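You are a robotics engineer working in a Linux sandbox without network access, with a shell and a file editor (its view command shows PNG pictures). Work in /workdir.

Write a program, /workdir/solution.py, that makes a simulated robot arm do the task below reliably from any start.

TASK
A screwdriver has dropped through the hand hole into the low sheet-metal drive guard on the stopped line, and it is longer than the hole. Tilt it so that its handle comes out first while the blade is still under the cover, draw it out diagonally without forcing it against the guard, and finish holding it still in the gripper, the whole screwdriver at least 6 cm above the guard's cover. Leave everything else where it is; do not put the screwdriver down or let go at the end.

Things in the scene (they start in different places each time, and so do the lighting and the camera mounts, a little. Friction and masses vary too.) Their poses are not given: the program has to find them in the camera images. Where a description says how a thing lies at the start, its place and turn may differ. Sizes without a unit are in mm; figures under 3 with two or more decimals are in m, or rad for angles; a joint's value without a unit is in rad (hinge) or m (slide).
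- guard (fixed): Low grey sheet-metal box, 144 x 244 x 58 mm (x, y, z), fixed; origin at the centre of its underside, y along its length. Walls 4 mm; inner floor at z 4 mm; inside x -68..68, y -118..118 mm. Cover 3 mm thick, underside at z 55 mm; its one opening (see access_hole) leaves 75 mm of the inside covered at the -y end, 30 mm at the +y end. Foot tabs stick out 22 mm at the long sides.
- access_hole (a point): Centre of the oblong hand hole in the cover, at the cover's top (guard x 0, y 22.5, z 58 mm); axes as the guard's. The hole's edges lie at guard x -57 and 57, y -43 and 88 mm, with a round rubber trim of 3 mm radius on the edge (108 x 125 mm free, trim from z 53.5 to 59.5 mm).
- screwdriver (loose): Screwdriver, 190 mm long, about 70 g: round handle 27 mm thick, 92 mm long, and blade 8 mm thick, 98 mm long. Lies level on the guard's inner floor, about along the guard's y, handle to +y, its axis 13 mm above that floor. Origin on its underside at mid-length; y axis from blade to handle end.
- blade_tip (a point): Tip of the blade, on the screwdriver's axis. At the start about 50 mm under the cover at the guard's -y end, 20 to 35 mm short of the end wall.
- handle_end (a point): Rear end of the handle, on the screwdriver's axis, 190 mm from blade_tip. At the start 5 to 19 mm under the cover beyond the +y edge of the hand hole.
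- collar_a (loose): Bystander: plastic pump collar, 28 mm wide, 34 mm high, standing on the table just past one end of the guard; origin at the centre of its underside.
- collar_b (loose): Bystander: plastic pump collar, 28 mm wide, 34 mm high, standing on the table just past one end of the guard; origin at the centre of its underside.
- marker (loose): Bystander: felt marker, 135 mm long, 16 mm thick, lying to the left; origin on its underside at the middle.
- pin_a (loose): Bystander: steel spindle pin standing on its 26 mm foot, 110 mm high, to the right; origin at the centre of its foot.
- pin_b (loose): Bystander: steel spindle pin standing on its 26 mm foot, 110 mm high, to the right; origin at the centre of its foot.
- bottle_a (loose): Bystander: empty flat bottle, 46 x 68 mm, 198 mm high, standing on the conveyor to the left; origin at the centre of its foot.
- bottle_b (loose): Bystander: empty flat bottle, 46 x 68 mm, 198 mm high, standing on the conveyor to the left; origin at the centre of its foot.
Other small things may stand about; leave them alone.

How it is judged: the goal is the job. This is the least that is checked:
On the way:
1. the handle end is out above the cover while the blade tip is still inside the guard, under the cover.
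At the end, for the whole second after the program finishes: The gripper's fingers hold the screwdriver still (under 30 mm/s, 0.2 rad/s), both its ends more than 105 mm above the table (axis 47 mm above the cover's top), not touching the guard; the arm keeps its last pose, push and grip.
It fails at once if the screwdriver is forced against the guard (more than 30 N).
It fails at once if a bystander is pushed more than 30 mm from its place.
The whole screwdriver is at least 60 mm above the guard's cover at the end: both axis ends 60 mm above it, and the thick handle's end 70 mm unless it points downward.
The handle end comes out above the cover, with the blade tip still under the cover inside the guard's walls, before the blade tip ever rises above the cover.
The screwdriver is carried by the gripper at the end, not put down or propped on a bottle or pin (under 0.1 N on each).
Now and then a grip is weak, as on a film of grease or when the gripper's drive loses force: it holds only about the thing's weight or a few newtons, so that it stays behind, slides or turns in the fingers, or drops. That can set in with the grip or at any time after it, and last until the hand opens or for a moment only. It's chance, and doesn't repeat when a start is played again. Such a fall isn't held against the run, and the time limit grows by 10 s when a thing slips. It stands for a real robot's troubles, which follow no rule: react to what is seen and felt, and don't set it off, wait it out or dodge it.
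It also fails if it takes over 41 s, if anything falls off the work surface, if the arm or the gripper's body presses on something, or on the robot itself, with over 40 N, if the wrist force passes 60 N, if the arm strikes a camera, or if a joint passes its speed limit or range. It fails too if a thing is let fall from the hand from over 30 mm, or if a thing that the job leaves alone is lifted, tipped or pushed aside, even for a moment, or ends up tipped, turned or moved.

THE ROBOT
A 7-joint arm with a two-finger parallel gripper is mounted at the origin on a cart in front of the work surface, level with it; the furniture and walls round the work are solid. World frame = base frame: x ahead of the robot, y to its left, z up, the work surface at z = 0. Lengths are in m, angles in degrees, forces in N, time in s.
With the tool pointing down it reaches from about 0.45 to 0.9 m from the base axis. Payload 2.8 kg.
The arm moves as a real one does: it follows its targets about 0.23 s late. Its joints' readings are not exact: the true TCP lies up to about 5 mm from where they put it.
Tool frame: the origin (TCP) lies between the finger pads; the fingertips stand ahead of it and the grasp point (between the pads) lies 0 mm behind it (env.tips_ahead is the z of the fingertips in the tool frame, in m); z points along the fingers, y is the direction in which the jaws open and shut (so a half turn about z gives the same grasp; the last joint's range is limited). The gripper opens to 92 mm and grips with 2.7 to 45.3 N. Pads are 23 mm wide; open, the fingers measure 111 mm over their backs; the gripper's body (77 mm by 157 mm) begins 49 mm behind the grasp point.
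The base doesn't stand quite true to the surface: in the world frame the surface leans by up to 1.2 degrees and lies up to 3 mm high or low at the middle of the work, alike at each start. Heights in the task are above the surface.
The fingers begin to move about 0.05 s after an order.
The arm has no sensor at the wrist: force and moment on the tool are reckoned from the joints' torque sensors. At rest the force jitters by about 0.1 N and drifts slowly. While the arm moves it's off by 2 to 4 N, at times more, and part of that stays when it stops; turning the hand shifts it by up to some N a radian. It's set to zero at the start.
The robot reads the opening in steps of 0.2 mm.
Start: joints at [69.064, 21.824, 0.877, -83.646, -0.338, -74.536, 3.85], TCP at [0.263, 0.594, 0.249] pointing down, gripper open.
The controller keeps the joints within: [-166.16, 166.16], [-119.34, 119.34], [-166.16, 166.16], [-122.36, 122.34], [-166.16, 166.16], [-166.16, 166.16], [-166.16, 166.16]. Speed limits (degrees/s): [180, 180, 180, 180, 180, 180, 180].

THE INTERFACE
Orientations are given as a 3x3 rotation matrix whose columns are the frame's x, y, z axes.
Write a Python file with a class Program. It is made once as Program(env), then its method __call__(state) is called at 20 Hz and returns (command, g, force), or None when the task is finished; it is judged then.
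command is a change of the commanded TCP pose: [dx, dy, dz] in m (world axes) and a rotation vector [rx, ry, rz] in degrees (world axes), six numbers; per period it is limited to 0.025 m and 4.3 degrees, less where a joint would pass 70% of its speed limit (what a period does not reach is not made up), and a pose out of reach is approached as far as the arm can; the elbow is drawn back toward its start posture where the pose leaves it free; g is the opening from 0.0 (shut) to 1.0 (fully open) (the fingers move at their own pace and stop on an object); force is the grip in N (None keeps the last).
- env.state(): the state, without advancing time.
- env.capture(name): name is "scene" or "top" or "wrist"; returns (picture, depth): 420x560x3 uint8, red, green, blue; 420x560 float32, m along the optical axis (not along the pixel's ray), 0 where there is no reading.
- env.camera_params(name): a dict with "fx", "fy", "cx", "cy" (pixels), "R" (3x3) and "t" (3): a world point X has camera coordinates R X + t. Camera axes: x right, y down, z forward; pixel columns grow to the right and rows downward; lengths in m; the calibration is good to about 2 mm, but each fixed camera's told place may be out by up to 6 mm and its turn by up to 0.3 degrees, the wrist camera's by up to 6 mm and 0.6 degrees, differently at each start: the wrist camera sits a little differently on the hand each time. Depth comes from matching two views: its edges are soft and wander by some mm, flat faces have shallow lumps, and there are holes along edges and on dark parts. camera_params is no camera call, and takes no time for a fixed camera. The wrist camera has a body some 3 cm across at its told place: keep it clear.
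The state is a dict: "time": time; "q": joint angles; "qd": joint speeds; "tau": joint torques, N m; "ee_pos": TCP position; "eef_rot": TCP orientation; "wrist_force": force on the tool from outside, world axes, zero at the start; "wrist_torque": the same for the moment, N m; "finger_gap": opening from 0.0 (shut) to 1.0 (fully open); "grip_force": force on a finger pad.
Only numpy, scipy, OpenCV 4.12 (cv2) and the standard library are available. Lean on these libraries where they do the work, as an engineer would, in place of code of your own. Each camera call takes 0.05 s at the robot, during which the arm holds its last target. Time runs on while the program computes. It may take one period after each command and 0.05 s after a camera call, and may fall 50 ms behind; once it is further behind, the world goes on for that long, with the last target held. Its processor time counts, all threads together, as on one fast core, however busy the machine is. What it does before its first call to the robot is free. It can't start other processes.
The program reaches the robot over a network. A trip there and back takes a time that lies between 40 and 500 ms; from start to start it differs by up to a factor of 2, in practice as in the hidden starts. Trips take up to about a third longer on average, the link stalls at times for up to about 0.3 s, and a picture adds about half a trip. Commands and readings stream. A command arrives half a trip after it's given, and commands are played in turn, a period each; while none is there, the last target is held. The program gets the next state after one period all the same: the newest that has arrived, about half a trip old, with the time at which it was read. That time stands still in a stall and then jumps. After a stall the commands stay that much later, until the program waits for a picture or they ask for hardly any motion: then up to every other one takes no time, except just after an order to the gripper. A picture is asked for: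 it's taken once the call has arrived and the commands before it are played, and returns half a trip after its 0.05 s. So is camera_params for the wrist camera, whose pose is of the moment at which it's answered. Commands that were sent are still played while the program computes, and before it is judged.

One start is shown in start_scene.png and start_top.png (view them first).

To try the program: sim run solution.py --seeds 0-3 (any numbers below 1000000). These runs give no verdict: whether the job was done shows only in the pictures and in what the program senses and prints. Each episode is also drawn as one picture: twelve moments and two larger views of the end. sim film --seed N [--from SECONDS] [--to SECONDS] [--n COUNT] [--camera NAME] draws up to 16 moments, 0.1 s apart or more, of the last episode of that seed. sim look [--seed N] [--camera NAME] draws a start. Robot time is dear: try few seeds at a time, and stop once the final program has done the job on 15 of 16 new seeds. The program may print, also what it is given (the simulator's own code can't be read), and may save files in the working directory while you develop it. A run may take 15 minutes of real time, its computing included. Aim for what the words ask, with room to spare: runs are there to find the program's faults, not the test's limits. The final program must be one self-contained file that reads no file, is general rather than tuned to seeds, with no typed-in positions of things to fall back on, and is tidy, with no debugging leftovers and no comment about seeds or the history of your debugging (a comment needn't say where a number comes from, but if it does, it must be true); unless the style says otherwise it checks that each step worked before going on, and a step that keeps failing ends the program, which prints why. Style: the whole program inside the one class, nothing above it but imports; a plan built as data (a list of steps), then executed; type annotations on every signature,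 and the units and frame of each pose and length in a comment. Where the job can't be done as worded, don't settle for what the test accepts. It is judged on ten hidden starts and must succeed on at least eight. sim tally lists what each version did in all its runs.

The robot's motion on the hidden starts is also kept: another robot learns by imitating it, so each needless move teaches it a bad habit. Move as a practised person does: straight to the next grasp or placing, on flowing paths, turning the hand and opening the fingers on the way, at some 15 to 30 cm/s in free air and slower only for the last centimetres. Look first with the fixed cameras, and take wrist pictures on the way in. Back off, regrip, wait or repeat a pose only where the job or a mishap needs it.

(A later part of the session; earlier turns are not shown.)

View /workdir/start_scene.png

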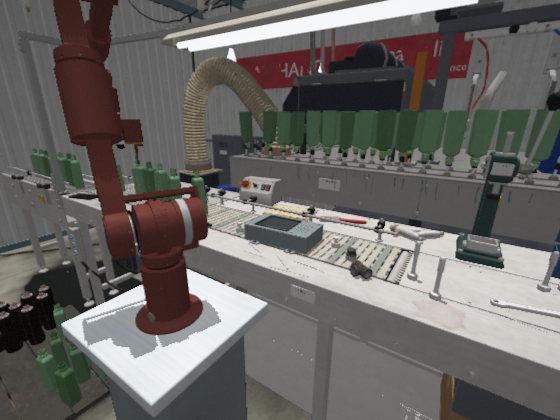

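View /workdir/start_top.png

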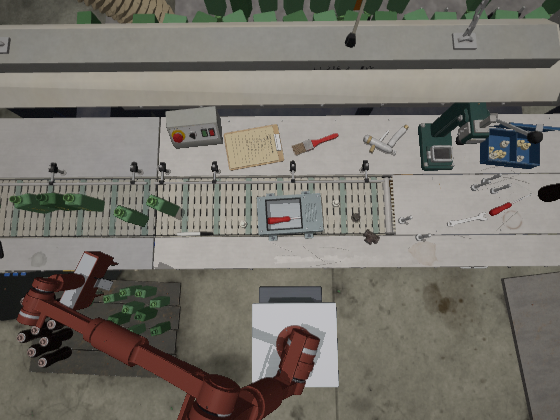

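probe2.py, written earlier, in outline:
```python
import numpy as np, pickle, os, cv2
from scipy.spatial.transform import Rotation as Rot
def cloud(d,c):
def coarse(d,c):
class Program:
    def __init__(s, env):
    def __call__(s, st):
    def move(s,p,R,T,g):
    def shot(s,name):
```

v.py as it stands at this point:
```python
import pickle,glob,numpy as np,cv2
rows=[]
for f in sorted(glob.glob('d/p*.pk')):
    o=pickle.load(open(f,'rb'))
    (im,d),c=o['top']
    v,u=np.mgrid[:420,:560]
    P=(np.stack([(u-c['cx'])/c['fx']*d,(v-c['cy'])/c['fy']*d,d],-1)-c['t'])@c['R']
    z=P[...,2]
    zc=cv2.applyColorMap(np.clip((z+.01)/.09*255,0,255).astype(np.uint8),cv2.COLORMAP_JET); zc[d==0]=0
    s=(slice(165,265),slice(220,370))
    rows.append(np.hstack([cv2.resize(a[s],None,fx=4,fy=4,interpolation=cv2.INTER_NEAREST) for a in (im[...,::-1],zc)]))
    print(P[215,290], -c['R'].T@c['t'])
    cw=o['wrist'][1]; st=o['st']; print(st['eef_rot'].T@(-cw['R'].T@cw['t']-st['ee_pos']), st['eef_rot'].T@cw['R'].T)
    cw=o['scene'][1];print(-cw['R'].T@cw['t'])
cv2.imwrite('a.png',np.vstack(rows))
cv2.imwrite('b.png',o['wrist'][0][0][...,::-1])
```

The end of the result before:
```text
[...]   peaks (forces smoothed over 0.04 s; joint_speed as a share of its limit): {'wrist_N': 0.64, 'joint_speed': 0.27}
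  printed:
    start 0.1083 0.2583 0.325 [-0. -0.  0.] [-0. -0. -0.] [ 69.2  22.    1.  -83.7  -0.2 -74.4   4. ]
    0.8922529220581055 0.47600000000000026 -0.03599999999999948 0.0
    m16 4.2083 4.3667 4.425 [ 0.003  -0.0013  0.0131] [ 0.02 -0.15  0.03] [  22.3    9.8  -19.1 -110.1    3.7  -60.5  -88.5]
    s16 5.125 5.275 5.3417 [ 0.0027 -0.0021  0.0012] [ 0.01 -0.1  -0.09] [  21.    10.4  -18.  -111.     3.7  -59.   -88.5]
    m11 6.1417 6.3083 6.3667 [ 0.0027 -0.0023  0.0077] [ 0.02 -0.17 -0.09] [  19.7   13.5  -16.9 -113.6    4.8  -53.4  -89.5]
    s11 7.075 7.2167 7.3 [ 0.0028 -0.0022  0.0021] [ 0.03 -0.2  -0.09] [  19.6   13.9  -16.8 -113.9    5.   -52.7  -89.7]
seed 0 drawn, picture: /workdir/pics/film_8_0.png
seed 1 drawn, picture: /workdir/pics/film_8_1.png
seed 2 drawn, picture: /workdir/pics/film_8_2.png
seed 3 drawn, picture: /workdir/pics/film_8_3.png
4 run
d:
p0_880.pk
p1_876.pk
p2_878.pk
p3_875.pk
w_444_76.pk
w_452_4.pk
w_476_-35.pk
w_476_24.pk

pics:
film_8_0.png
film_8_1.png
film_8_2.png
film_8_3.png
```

```bash
cd /workdir; cat > v.py <<'E'
import pickle,glob,numpy as np,cv2
from probe2 import cloud
rows=[]
for f in sorted(glob.glob('d/w*.pk')):
    o=pickle.load(open(f,'rb')); r=[]
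    for k in ('s16','s11'):
        (im,d),c,*_=o[k]
        r.append(im[...,::-1])
    z=cloud(d,c)[...,2]
    zc=cv2.applyColorMap(np.clip((z+.01)/.14*255,0,255).astype(np.uint8),cv2.COLORMAP_JET); zc[d==0]=0
    rows.append(np.hstack(r+[zc]))
cv2.imwrite('a.png',np.vstack(rows))
E
python3 v.py
```

View /workdir/a.png

View /workdir/pics/film_8_1.png

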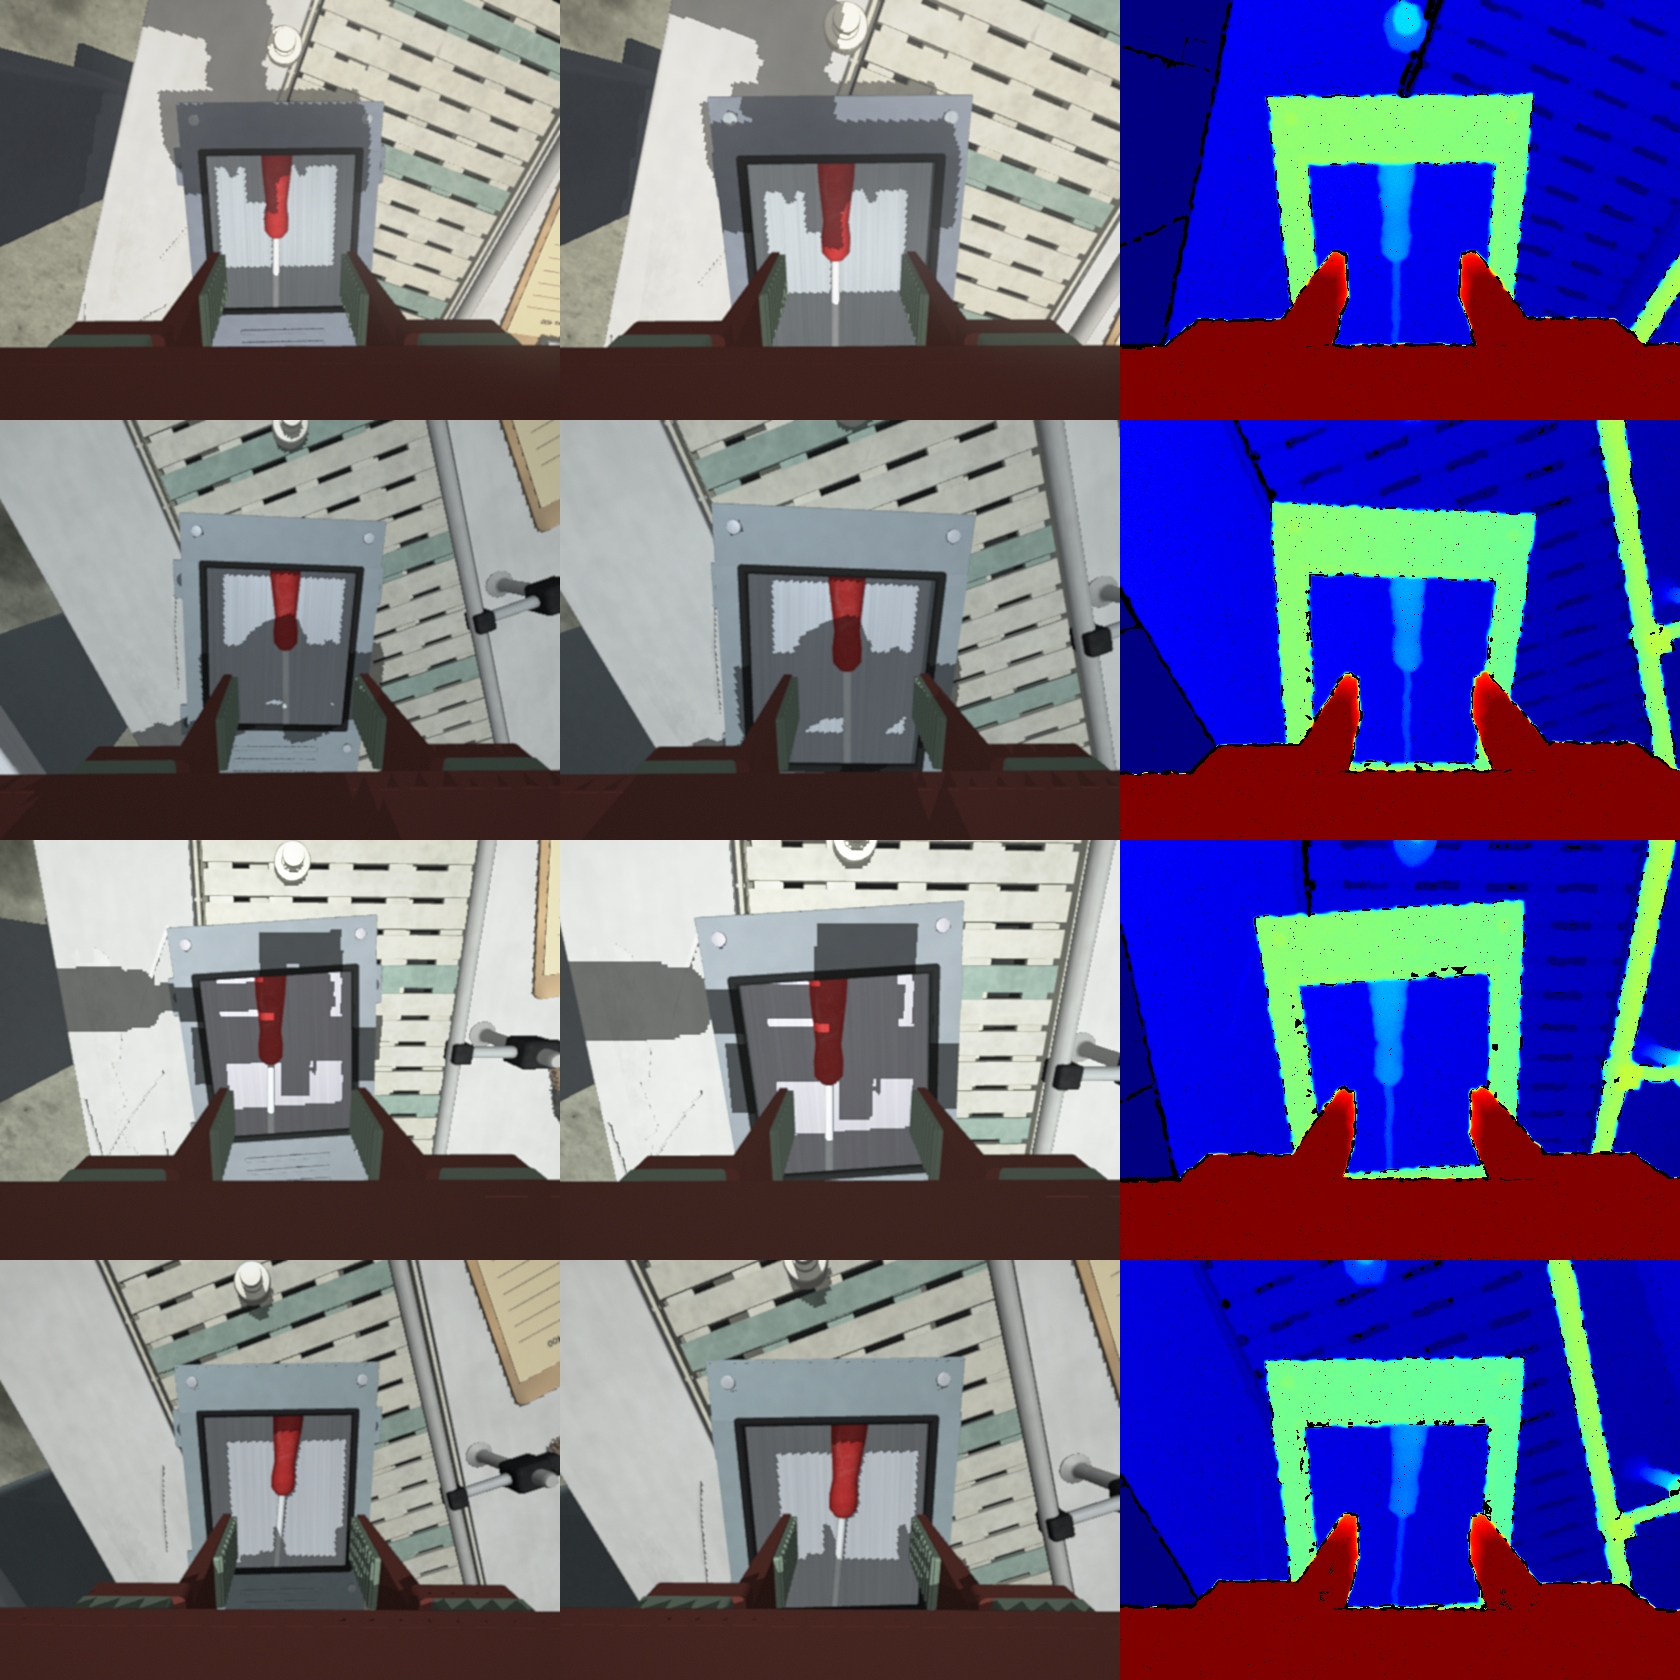

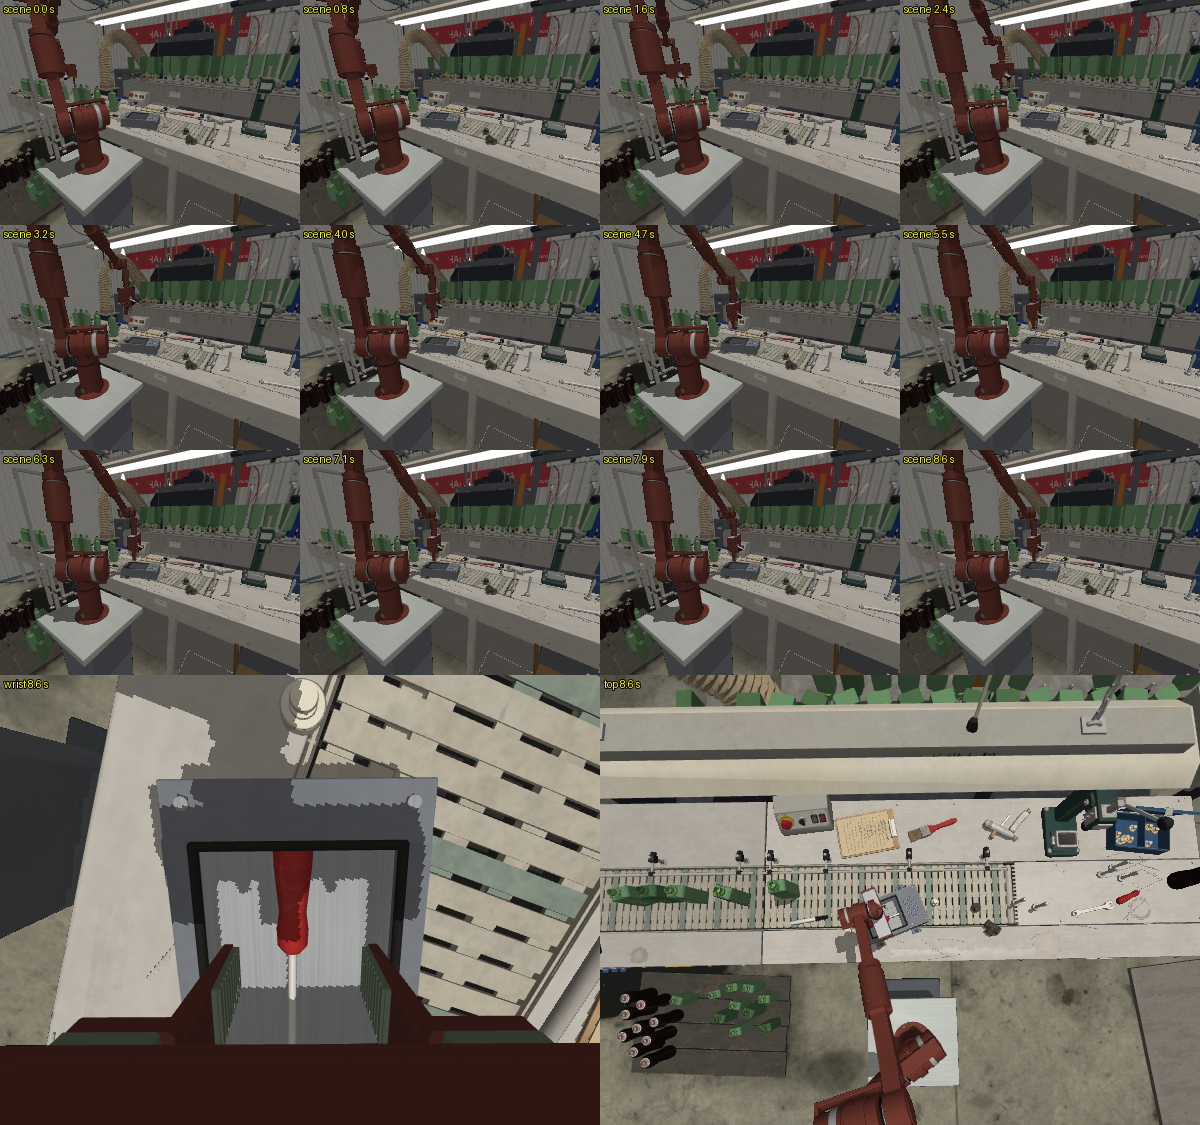

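```bash
cd /workdir; cat > v.py <<'E'
import pickle,glob,numpy as np,cv2
from probe2 import cloud
from scipy.optimize import least_squares
from scipy.spatial.transform import Rotation as Rot
np.set_printoptions(precision=2,suppress=True,linewidth=170)
rows=[];Q=[];Pp=[];RR=[]
for f in sorted(glob.glob('d/w*.pk')):
    o=pickle.load(open(f,'rb')); print(f); r=[]
    for st,_ in o['log']: Q.append(st['q']);Pp.append(st['ee_pos']);RR.append(st['eef_rot'])
    for k in ('start','m16','s16','m11','s11'):
        (im,d),c,b,a,e=o[k]
        P=cloud(d,c); T=(P-e['ee_pos'])@e['eef_rot']*1000
        Rc=e['eef_rot'].T@c['R'].T; tc=e['eef_rot'].T@(-c['R'].T@c['t']-e['ee_pos'])
        ok=d>0
        body=ok&(np.mgrid[:420,:560][0]>362)
        B=T[body]; co=np.linalg.lstsq(np.c_[B[:,1:]-[0,-60],np.ones(len(B))],B[:,0],rcond=None)[0]
        s='%s tc %s body x=%s zr %s'%(k,tc*1000,co,np.percentile(B[:,2],[1,99]))
        if k!='start':
            cov=ok&(abs(P[...,2]-.058)<.012)&(np.hypot(P[...,0]-o['guard'][0],P[...,1]-o['guard'][1])<.13)
            s+=' cover %.1f dz(b-e) %.1f'%(np.median(P[cov][:,2])*1000,1000*(b['ee_pos'][2]-e['ee_pos'][2]))
        print(s)
        if k in('start','s16'):
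            m=ok&(T[...,2]<30)&(T[...,2]>-90)
            for ax in ((1,2),(1,0),(0,2)):
                I=np.full((300,420,3),255,np.uint8)
                mm=m if ax[0]==1 and ax[1]==2 else m&(T[...,2]>-35) if ax[1]==0 else m&(abs(T[...,1])<60)
                u=(T[mm][:,ax[0]]*3+210).astype(int); v=(T[mm][:,ax[1]]*3+220).astype(int)
                g=(u>=0)&(u<420)&(v>=0)&(v<300)
                I[220]=200;I[:,210]=200;I[253]=200
                I[v[g],u[g]]=im[mm][g][:,::-1]*2
                if k=='s16' or ax==(1,2): r.append(I)
    rows.append(np.hstack(r))
cv2.imwrite('a.png',np.vstack(rows))
Q=np.radians(Q);Pp=np.array(Pp)
def fk(q,p,sg):
    R=np.eye(3);x=np.array([0,0,p[0]])
    for i,(ax,l) in enumerate(zip('zyzyzyz',[0,p[1],0,p[2],0,p[3],0])):
        R=R@Rot.from_euler(ax,q[i]*sg[i]).as_matrix(); x=x+R[:,2]*l
    return x
for sg in ([1,1,1,-1,1,-1,1],[1,1,1,-1,-1,-1,1]):
    r=least_squares(lambda p:np.concatenate([fk(q,p,sg)-x for q,x in zip(Q[::10],Pp[::10])]),[.3,.4,.4,.3]);print(r.x*1000,abs(r.fun).max()*1000)
E
python3 v.py
```

View /workdir/a.png

```text
d/w_444_76.pk
start tc [  67.     -3.93 -132.32] body x=[ 0.   -0.01 19.01] zr [-89.88 -76.41]
m16 tc [  67.01   -3.92 -132.32] body x=[ 0.   -0.02 19.01] zr [-89.85 -76.35] cover 48.9 dz(b-e) 4.6
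s16 tc [  67.02   -3.92 -132.31] body x=[ 0.   -0.02 18.95] zr [-89.85 -76.38] cover 61.0 dz(b-e) -0.0
m11 tc [  67.02   -3.91 -132.33] body x=[ 0.   -0.02 19.02] zr [-89.87 -76.36] cover 54.9 dz(b-e) 2.1
s11 tc [  67.     -3.93 -132.32] body x=[ 0.   -0.01 19.02] zr [-89.88 -76.37] cover 61.5 dz(b-e) 0.0
d/w_452_4.pk
start tc [  67.03   -3.88 -132.32] body x=[ 0.   -0.02 18.  ] zr [-88.99 -75.21]
m16 tc [  67.03   -3.93 -132.32] body x=[ 0.   -0.01 18.02] zr [-88.94 -75.17] cover 48.3 dz(b-e) 3.4
s16 tc [  66.99   -3.92 -132.34] body x=[ 0.   -0.02 17.97] zr [-88.96 -75.23] cover 59.5 dz(b-e) 0.1
m11 tc [  67.     -3.93 -132.31] body x=[ 0.   -0.02 18.  ] zr [-88.97 -75.2 ] cover 53.4 dz(b-e) 1.8
s11 tc [  67.01   -3.93 -132.28] body x=[ 0.   -0.01 18.04] zr [-88.91 -75.2 ] cover 60.1 dz(b-e) -0.0
d/w_476_-35.pk
start tc [  67.02   -3.93 -132.34] body x=[ 0.   -0.02 21.44] zr [-92.09 -79.35]
m16 tc [  67.01   -3.91 -132.33] body x=[ 0.   -0.02 21.42] zr [-92.09 -79.37] cover 48.1 dz(b-e) 3.9
s16 tc [  67.02   -3.92 -132.31] body x=[ 0.   -0.02 21.46] zr [-92.07 -79.34] cover 59.7 dz(b-e) -0.0
m11 tc [  66.99   -3.92 -132.31] body x=[ 0.   -0.02 21.49] zr [-92.07 -79.36] cover 53.5 dz(b-e) 2.0
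s11 tc [  67.03   -3.9  -132.32] body x=[ 0.   -0.02 21.44] zr [-92.07 -79.35] cover 60.6 dz(b-e) -0.0
d/w_476_24.pk
start tc [  67.03   -3.92 -132.33] body x=[-0.   -0.02 16.66] zr [-87.76 -73.6 ]
m16 tc [  67.04   -3.91 -132.8 ] body x=[-0.   -0.01 16.7 ] zr [-88.21 -74.1 ] cover 47.0 dz(b-e) 4.1
s16 tc [  67.03   -3.92 -132.33] body x=[-0.   -0.01 16.68] zr [-87.72 -73.55] cover 57.1 dz(b-e) -0.1
m11 tc [  67.03   -3.9  -132.34] body x=[-0.   -0.01 16.72] zr [-87.72 -73.65] cover 51.0 dz(b-e) 1.9
s11 tc [  67.02   -3.92 -132.32] body x=[-0.   -0.01 16.66] zr [-87.72 -73.62] cover 57.5 dz(b-e) 0.0
[-470.56  420.77  481.98 -463.53] 48.03705338037126
[349.87 532.   458.67 476.88] 44.510063851723515
```

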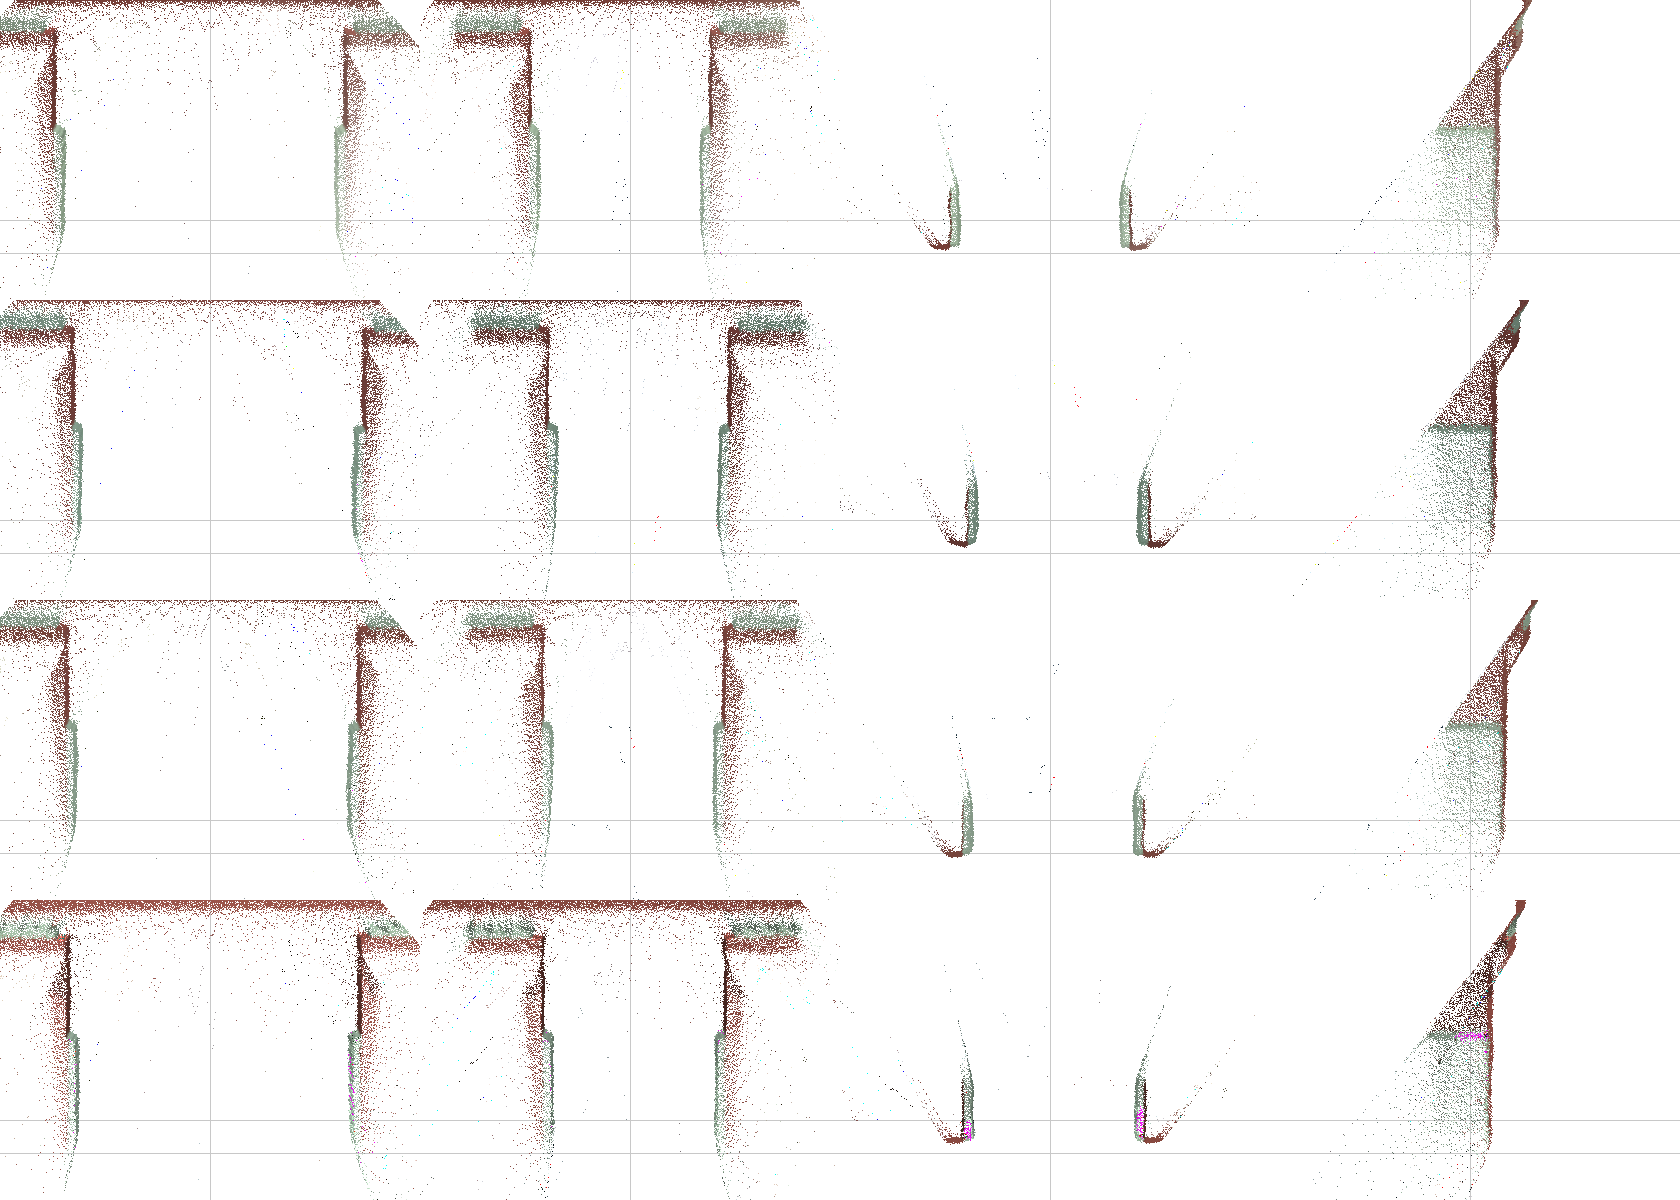

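```bash
cd /workdir; cat > kin.py <<'E'
import pickle,glob,numpy as np,cv2,itertools
from probe2 import cloud
from scipy.optimize import least_squares
from scipy.spatial.transform import Rotation as Rot
np.set_printoptions(precision=2,suppress=True,linewidth=170)
Q=[];Pp=[];RR=[]
for f in sorted(glob.glob('d/w*.pk')):
    o=pickle.load(open(f,'rb'))
    for st,_ in o['log']: Q.append(st['q']);Pp.append(st['ee_pos']);RR.append(st['eef_rot'])
    for k,ks in (('m16','s16'),('m11','s11')):
        zz=[]
        for kk in (k,ks):
            (im,d),c,b,a,e=o[kk]; P=cloud(d,c)
            cov=(d>0)&(abs(P[...,2]-.055)<.015)&(np.hypot(P[...,0]-o['guard'][0],P[...,1]-o['guard'][1])<.13)
            zz.append(np.median(P[cov][:,2]))
        (im,d),c,b,a,e=o[k]
        zp=e['ee_pos'][2]+zz[1]-zz[0]
        L=[s for s,_ in o['log']]+[b,e]; L.sort(key=lambda s:s['time']); L=[s for s in L if abs(s['time']-b['time'])<.45]
        t=np.interp(-zp,[-s['ee_pos'][2] for s in L],[s['time'] for s in L]); print(k,'lag',b['time']-t,'a',b['time']-a['time'], 'e',e['time']-b['time'])
Q=np.radians(Q)[::4];Pp=np.array(Pp)[::4];RR=np.array(RR)[::4]
def chain(sg):
    R=Rot.identity(len(Q));out=[R.as_matrix()]
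    for i,ax in enumerate('zyzyzyz'):
        R=R*Rot.from_euler(ax,Q[:,i:i+1]*sg[i]); out.append(R.as_matrix())
    return out
res=[]
for sg in itertools.product([1,-1],repeat=7):
    E=np.einsum('nji,njk->nik',chain(sg)[-1],RR); res.append((E.std(0).max(),sg,E.mean(0)))
res.sort(key=lambda r:r[0]); print(res[:3])
C=chain(res[0][1])
cols={'b':(0,2),'x1':(1,0),'y1':(1,1),'z2':(2,2),'x3':(3,0),'y3':(3,1),'z4':(4,2),'x4':(4,0),'y5':(5,1),'z6':(6,2),'x6':(6,0)}
A=np.stack([C[i][:,:,j].ravel() for i,j in cols.values()],1)
x=np.linalg.lstsq(A,Pp.ravel(),rcond=None)[0]; print(dict(zip(cols,(x*1000).round(1))),abs(A@x-Pp.ravel()).max())
E
python3 kin.py; for s in 4 5 6 7 8 9 10 11 12 13 14 15; do sim look --seed $s --camera top; done
```

```text
m16 lag 0.06523292889236743 a 0.16669999999999963 e 0.06669999999999998
m11 lag 0.07338868902837792 a 0.15000000000000036 e 0.05830000000000002
m16 lag 0.07208999732245491 a 0.15830000000000055 e 0.04999999999999982
m11 lag 0.08247888958975569 a 0.14999999999999947 e 0.05000000000000071
m16 lag 0.07288396534715424 a 0.15839999999999943 e 0.05830000000000002
m11 lag 0.08104443796858884 a 0.16659999999999986 e 0.058399999999999785
m16 lag 0.0634939560815182 a 0.13339999999999996 e 0.05830000000000002
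m11 lag 0.07295485433790816 a 0.14170000000000016 e 0.04999999999999982
[(np.float64(2.308173173003423e-16), (1, 1, 1, -1, 1, -1, 1), array([[-1., -0., -0.],
       [ 0., -1., -0.],
       [-0., -0.,  1.]])), (np.float64(0.004961581674290104), (1, -1, 1, 1, 1, 1, 1), array([[-1.,  0., -0.],
       [ 0., -1., -0.],
       [-0., -0.,  1.]])), (np.float64(0.045518426593166066), (1, 1, 1, -1, -1, -1, 1), array([[-1.  ,  0.03, -0.05],
       [-0.03, -1.  ,  0.02],
       [-0.05,  0.02,  1.  ]]))]
{'b': np.float64(210.6), 'x1': np.float64(-0.0), 'y1': np.float64(67.1), 'z2': np.float64(487.7), 'x3': np.float64(-0.0), 'y3': np.float64(-67.9), 'z4': np.float64(483.8), 'x4': np.float64(0.0), 'y5': np.float64(-40.0), 'z6': np.float64(284.4), 'x6': np.float64(0.0)} 3.3306690738754696e-15
picture: /workdir/pics/look_1.png
picture: /workdir/pics/look_2.png
picture: /workdir/pics/look_3.png
picture: /workdir/pics/look_4.png
picture: /workdir/pics/look_5.png
picture: /workdir/pics/look_6.png
picture: /workdir/pics/look_7.png
picture: /workdir/pics/look_8.png
picture: /workdir/pics/look_9.png
picture: /workdir/pics/look_10.png
picture: /workdir/pics/look_11.png
picture: /workdir/pics/look_12.png
```

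```bash
cd /workdir; python3 -c "
import cv2,numpy as np
I=[cv2.imread('pics/look_%d.png'%i) for i in range(1,13)];print(I[0].shape)
I=[cv2.resize(cv2.resize(i,(560,420))[140:290,100:400],None,fx=1.8,fy=1.8) for i in I]
cv2.imwrite('a.png',np.vstack([np.hstack(I[i:i+3]) for i in range(0,12,3)]))"
```

View /workdir/a.png

```text
(420, 560, 3)
```

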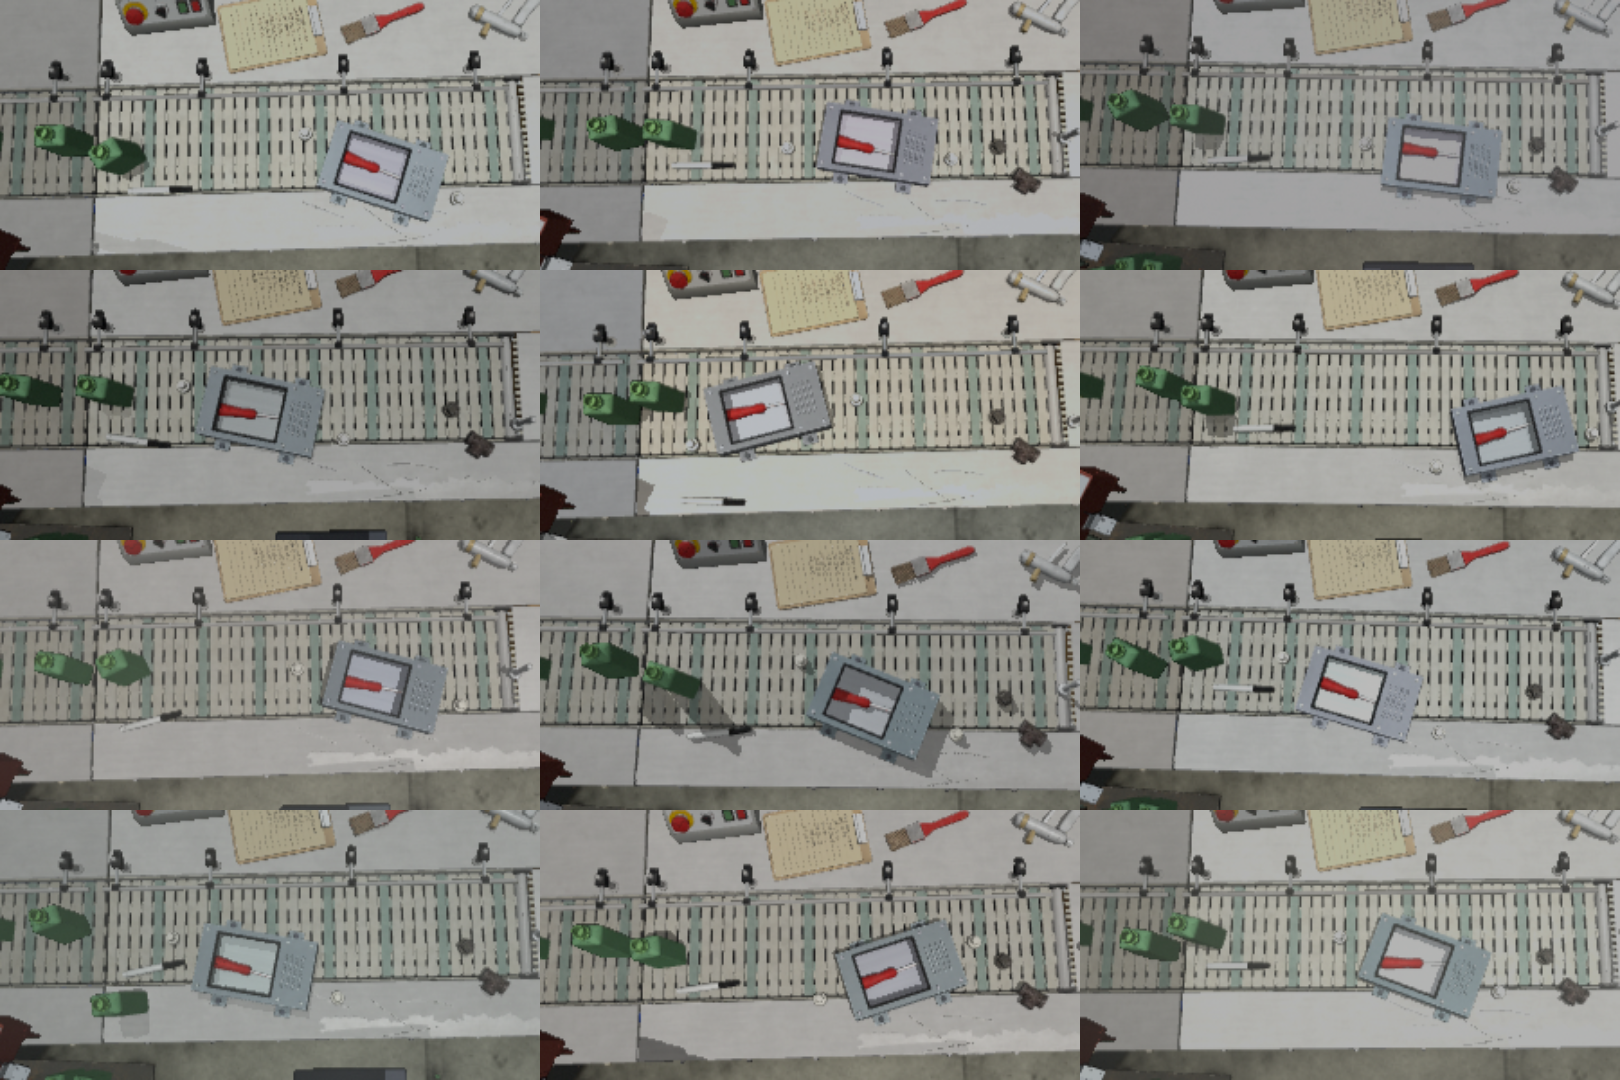

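```bash
cd /workdir; cat > probe3.py <<'E'
import numpy as np
from scipy.spatial.transform import Rotation as Rot
class Program:
    def __init__(s, env):
        s.env=env; s.g=s.run()
    def __call__(s, st):
        s.st=st
        return next(s.g,None)
    def move(s,p,R,T,g):
        n=int(T*20); p0=s.p.copy(); rv=Rot.from_matrix(R@s.R.T).as_rotvec(degrees=True); l=0
        for i in range(1,n+1):
            u=i/n; u=u*u*(3-2*u); s.p=p0+(p-p0)*u
            yield np.r_[(p-p0)*(u-l),rv*(u-l)],g,40.; l=u
        s.R=R
        for j in range(2):
          for i in range(10): yield np.zeros(6),g,None
          b=s.st
          print(p,(b['ee_pos']-s.p).round(4),Rot.from_matrix(b['eef_rot']@s.R.T).as_rotvec(degrees=True).round(2),b['q'].round(1),b['wrist_force'].round(1))
    def run(s):
        s.p=np.array([.263,.594,.249]); s.R=s.st['eef_rot'].copy()
        R=np.array([[0,1,0],[1,0,0],[0,0,-1.]])
        yield from s.move(np.array([.47,0,.25]),R,3,.6)
        for p in ([.47,0,.09],[.43,0,.09],[.41,0,.09],[.39,0,.09],[.37,0,.09],[.47,0,.09]):
            yield from s.move(np.array(p),R,.7,.6)
E
sim run probe3.py --seeds 0
cat > v.py <<'E'
import pickle,glob,numpy as np,cv2
from probe2 import cloud
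np.set_printoptions(precision=1,suppress=True,linewidth=200)
rows=[]
for f in sorted(glob.glob('d/w*.pk')):
    o=pickle.load(open(f,'rb')); print(f)
    (im,d),c,b,a,e=o['s11']; P=cloud(d,c); I=im.astype(float)
    red=(I[...,0]-np.maximum(I[...,1],I[...,2]))/(I[...,0]+5)
    H=(red>.45)&(P[...,2]<.04)&(d>0); F=(red>.3)&(P[...,2]>.09)&(d>0)
    print(np.percentile(red[H],[5,50,95])*100,np.percentile(red[F],[5,50,95,99.5])*100,np.percentile(I[H][:,0],[5,50,95]),np.percentile(I[F][:,0],[5,50,95]))
    zf=np.median(P[180:240,225:250,2]);
    m=(red>.4)&(d>.17); v,u=np.nonzero(m)
    C=-c['R'].T@c['t']; ray=np.stack([(u-c['cx'])/c['fx'],(v-c['cy'])/c['fy'],0*u+1],1)@c['R']
    X=C+ray*((zf+.013-C[2])/ray[:,2])[:,None]
    ax=np.linalg.svd(X-X.mean(0),full_matrices=False)[2][0]; ax*=np.sign(ax[1]); s=X@ax; s0=s.min(); t=X@np.cross([0,0,1],ax)
    print('floor',zf*1000,'w',np.array([np.ptp(t[(s-s0>k)&(s-s0<k+.002)]) for k in np.arange(0,.075,.004)])*500)
    Ph=P[m]; sh=Ph@ax-s0
    print('top',np.array([np.percentile(Ph[(sh>k)&(sh<k+.002),2],90)-zf-.013 for k in np.arange(0,.072,.004)])*1000)
    rows.append(cv2.resize(np.hstack([im[140:330,200:360,::-1]]),None,fx=2.6,fy=2.6))
cv2.imwrite('a.png',np.hstack(rows))
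E
python3 v.py
```

View /workdir/a.png

```text
seed 0: ran (15.57 s)
  peaks (forces smoothed over 0.04 s; joint_speed as a share of its limit): {'wrist_N': 0.83, 'joint_speed': 0.26}
  printed:
    [0.47 0.   0.25] [-0.0005  0.0019  0.0003] [ 0.1  -0.14 -0.01] [  26.2    4.7  -21.7 -105.4    2.   -70.1  -86.1] [-5.1  0.5  0.2]
    [0.47 0.   0.25] [0.0008 0.0006 0.0008] [ 0.03 -0.24 -0.05] [  23.6    4.4  -19.1 -105.6    1.5  -70.   -86. ] [-4.6  0.4 -0.8]
    [0.47 0.   0.09] [0.0005 0.0003 0.003 ] [ 0.03 -0.26 -0.08] [  19.4   14.5  -16.  -116.     5.2  -49.9  -89.4] [-4.7 -0.7  0.3]
    [0.47 0.   0.09] [0.0002 0.0004 0.0006] [ 0.03 -0.21 -0.09] [  19.4   14.7  -16.  -116.1    5.3  -49.6  -89.4] [-4.1 -0.3 -0.1]
    [0.43 0.   0.09] [0.0006 0.0005 0.0005] [ 0.03 -0.21 -0.08] [  23.2   11.   -19.  -120.8    4.8  -48.6  -88.5] [-4.3  1.3 -1.1]
    [0.43 0.   0.09] [0.0002 0.0003 0.0005] [ 0.03 -0.2  -0.09] [  23.3   11.   -19.  -120.9    4.8  -48.6  -88.5] [-4.   1.2 -0.9]
    [0.41 0.   0.09] [0.0005 0.0004 0.0008] [ 0.06 -0.25 -0.08] [  33.3   11.   -29.  -122.     7.2  -48.3  -89.9] [-3.9  0.1  0.1]
    [0.41 0.   0.09] [0.0002 0.0003 0.0005] [ 0.03 -0.2  -0.1 ] [  33.5   11.1  -29.2 -122.     7.2  -48.3  -90. ] [-3.9 -0.  -0. ]
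    [0.39 0.   0.09] [0.0005 0.0004 0.0004] [ 0.03 -0.21 -0.08] [  50.8   14.7  -47.1 -122.2   14.4  -48.4  -94.9] [-3.4 -0.2 -0.1]
    [0.39 0.   0.09] [0.0002 0.0003 0.0005] [ 0.03 -0.21 -0.09] [  51.    14.7  -47.3 -122.2   14.5  -48.4  -95. ] [-3.4  0.2  0.1]
    [0.37 0.   0.09] [0.0003 0.0004 0.0003] [ 0.03 -0.17 -0.08] [  66.8   26.1  -67.4 -122.3   31.4  -51.3 -109. ] [-2.6  0.1 -1. ]
    [0.37 0.   0.09] [0.0002 0.0003 0.0005] [ 0.04 -0.21 -0.1 ] [  66.9   26.3  -67.6 -122.3   31.6  -51.4 -109.3] [-2.8  0.3 -1.1]
    [0.47 0.   0.09] [-0.0019  0.0003 -0.0005] [-0.07 -0.04 -0.11] [  50.2   32.3  -55.9 -110.4   32.7  -54.7 -111.3] [-4.2 -0.5 -0.7]
    [0.47 0.   0.09] [0.0014 0.0008 0.0013] [ 0.04 -0.29 -0.03] [  48.7   30.6  -53.5 -110.4   30.4  -54.  -109.5] [-4.5  0.8 -0.2]
seed 0 drawn, picture: /workdir/pics/film_9_0.png
1 run
d/w_444_76.pk
[49.1 53.4 64.5] [34.3 41.5 43.9 45.3] [105. 120. 197.] [58. 60. 64.]
floor 7.154797338139214 w [ 5.3  8.6  9.4  9.3 10.   9.2  9.2  8.4  8.4  9.1  9.7  9.7 10.  10.7 11.  11.7 12.  12.3 12.2]
top [ 3.7  7.5  8.3  8.5  8.4  8.   8.1  7.5  7.5  8.4  9.3  9.8 10.3 10.9 11.4 12.3 12.8 12.7]
d/w_452_4.pk
[57.1 65.5 69.8] [37.  40.  43.1 44.6] [ 80.  86. 166.] [48. 50. 60.]
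Traceback (most recent call last):
  File "/workdir/v.py", line 16, in <module>
    print('floor',zf*1000,'w',np.array([np.ptp(t[(s-s0>k)&(s-s0<k+.002)]) for k in np.arange(0,.075,.004)])*500)
                                        ~~~~~~^^^^^^^^^^^^^^^^^^^^^^^^^^^
ValueError: zero-size array to reduction operation maximum which has no identity
```

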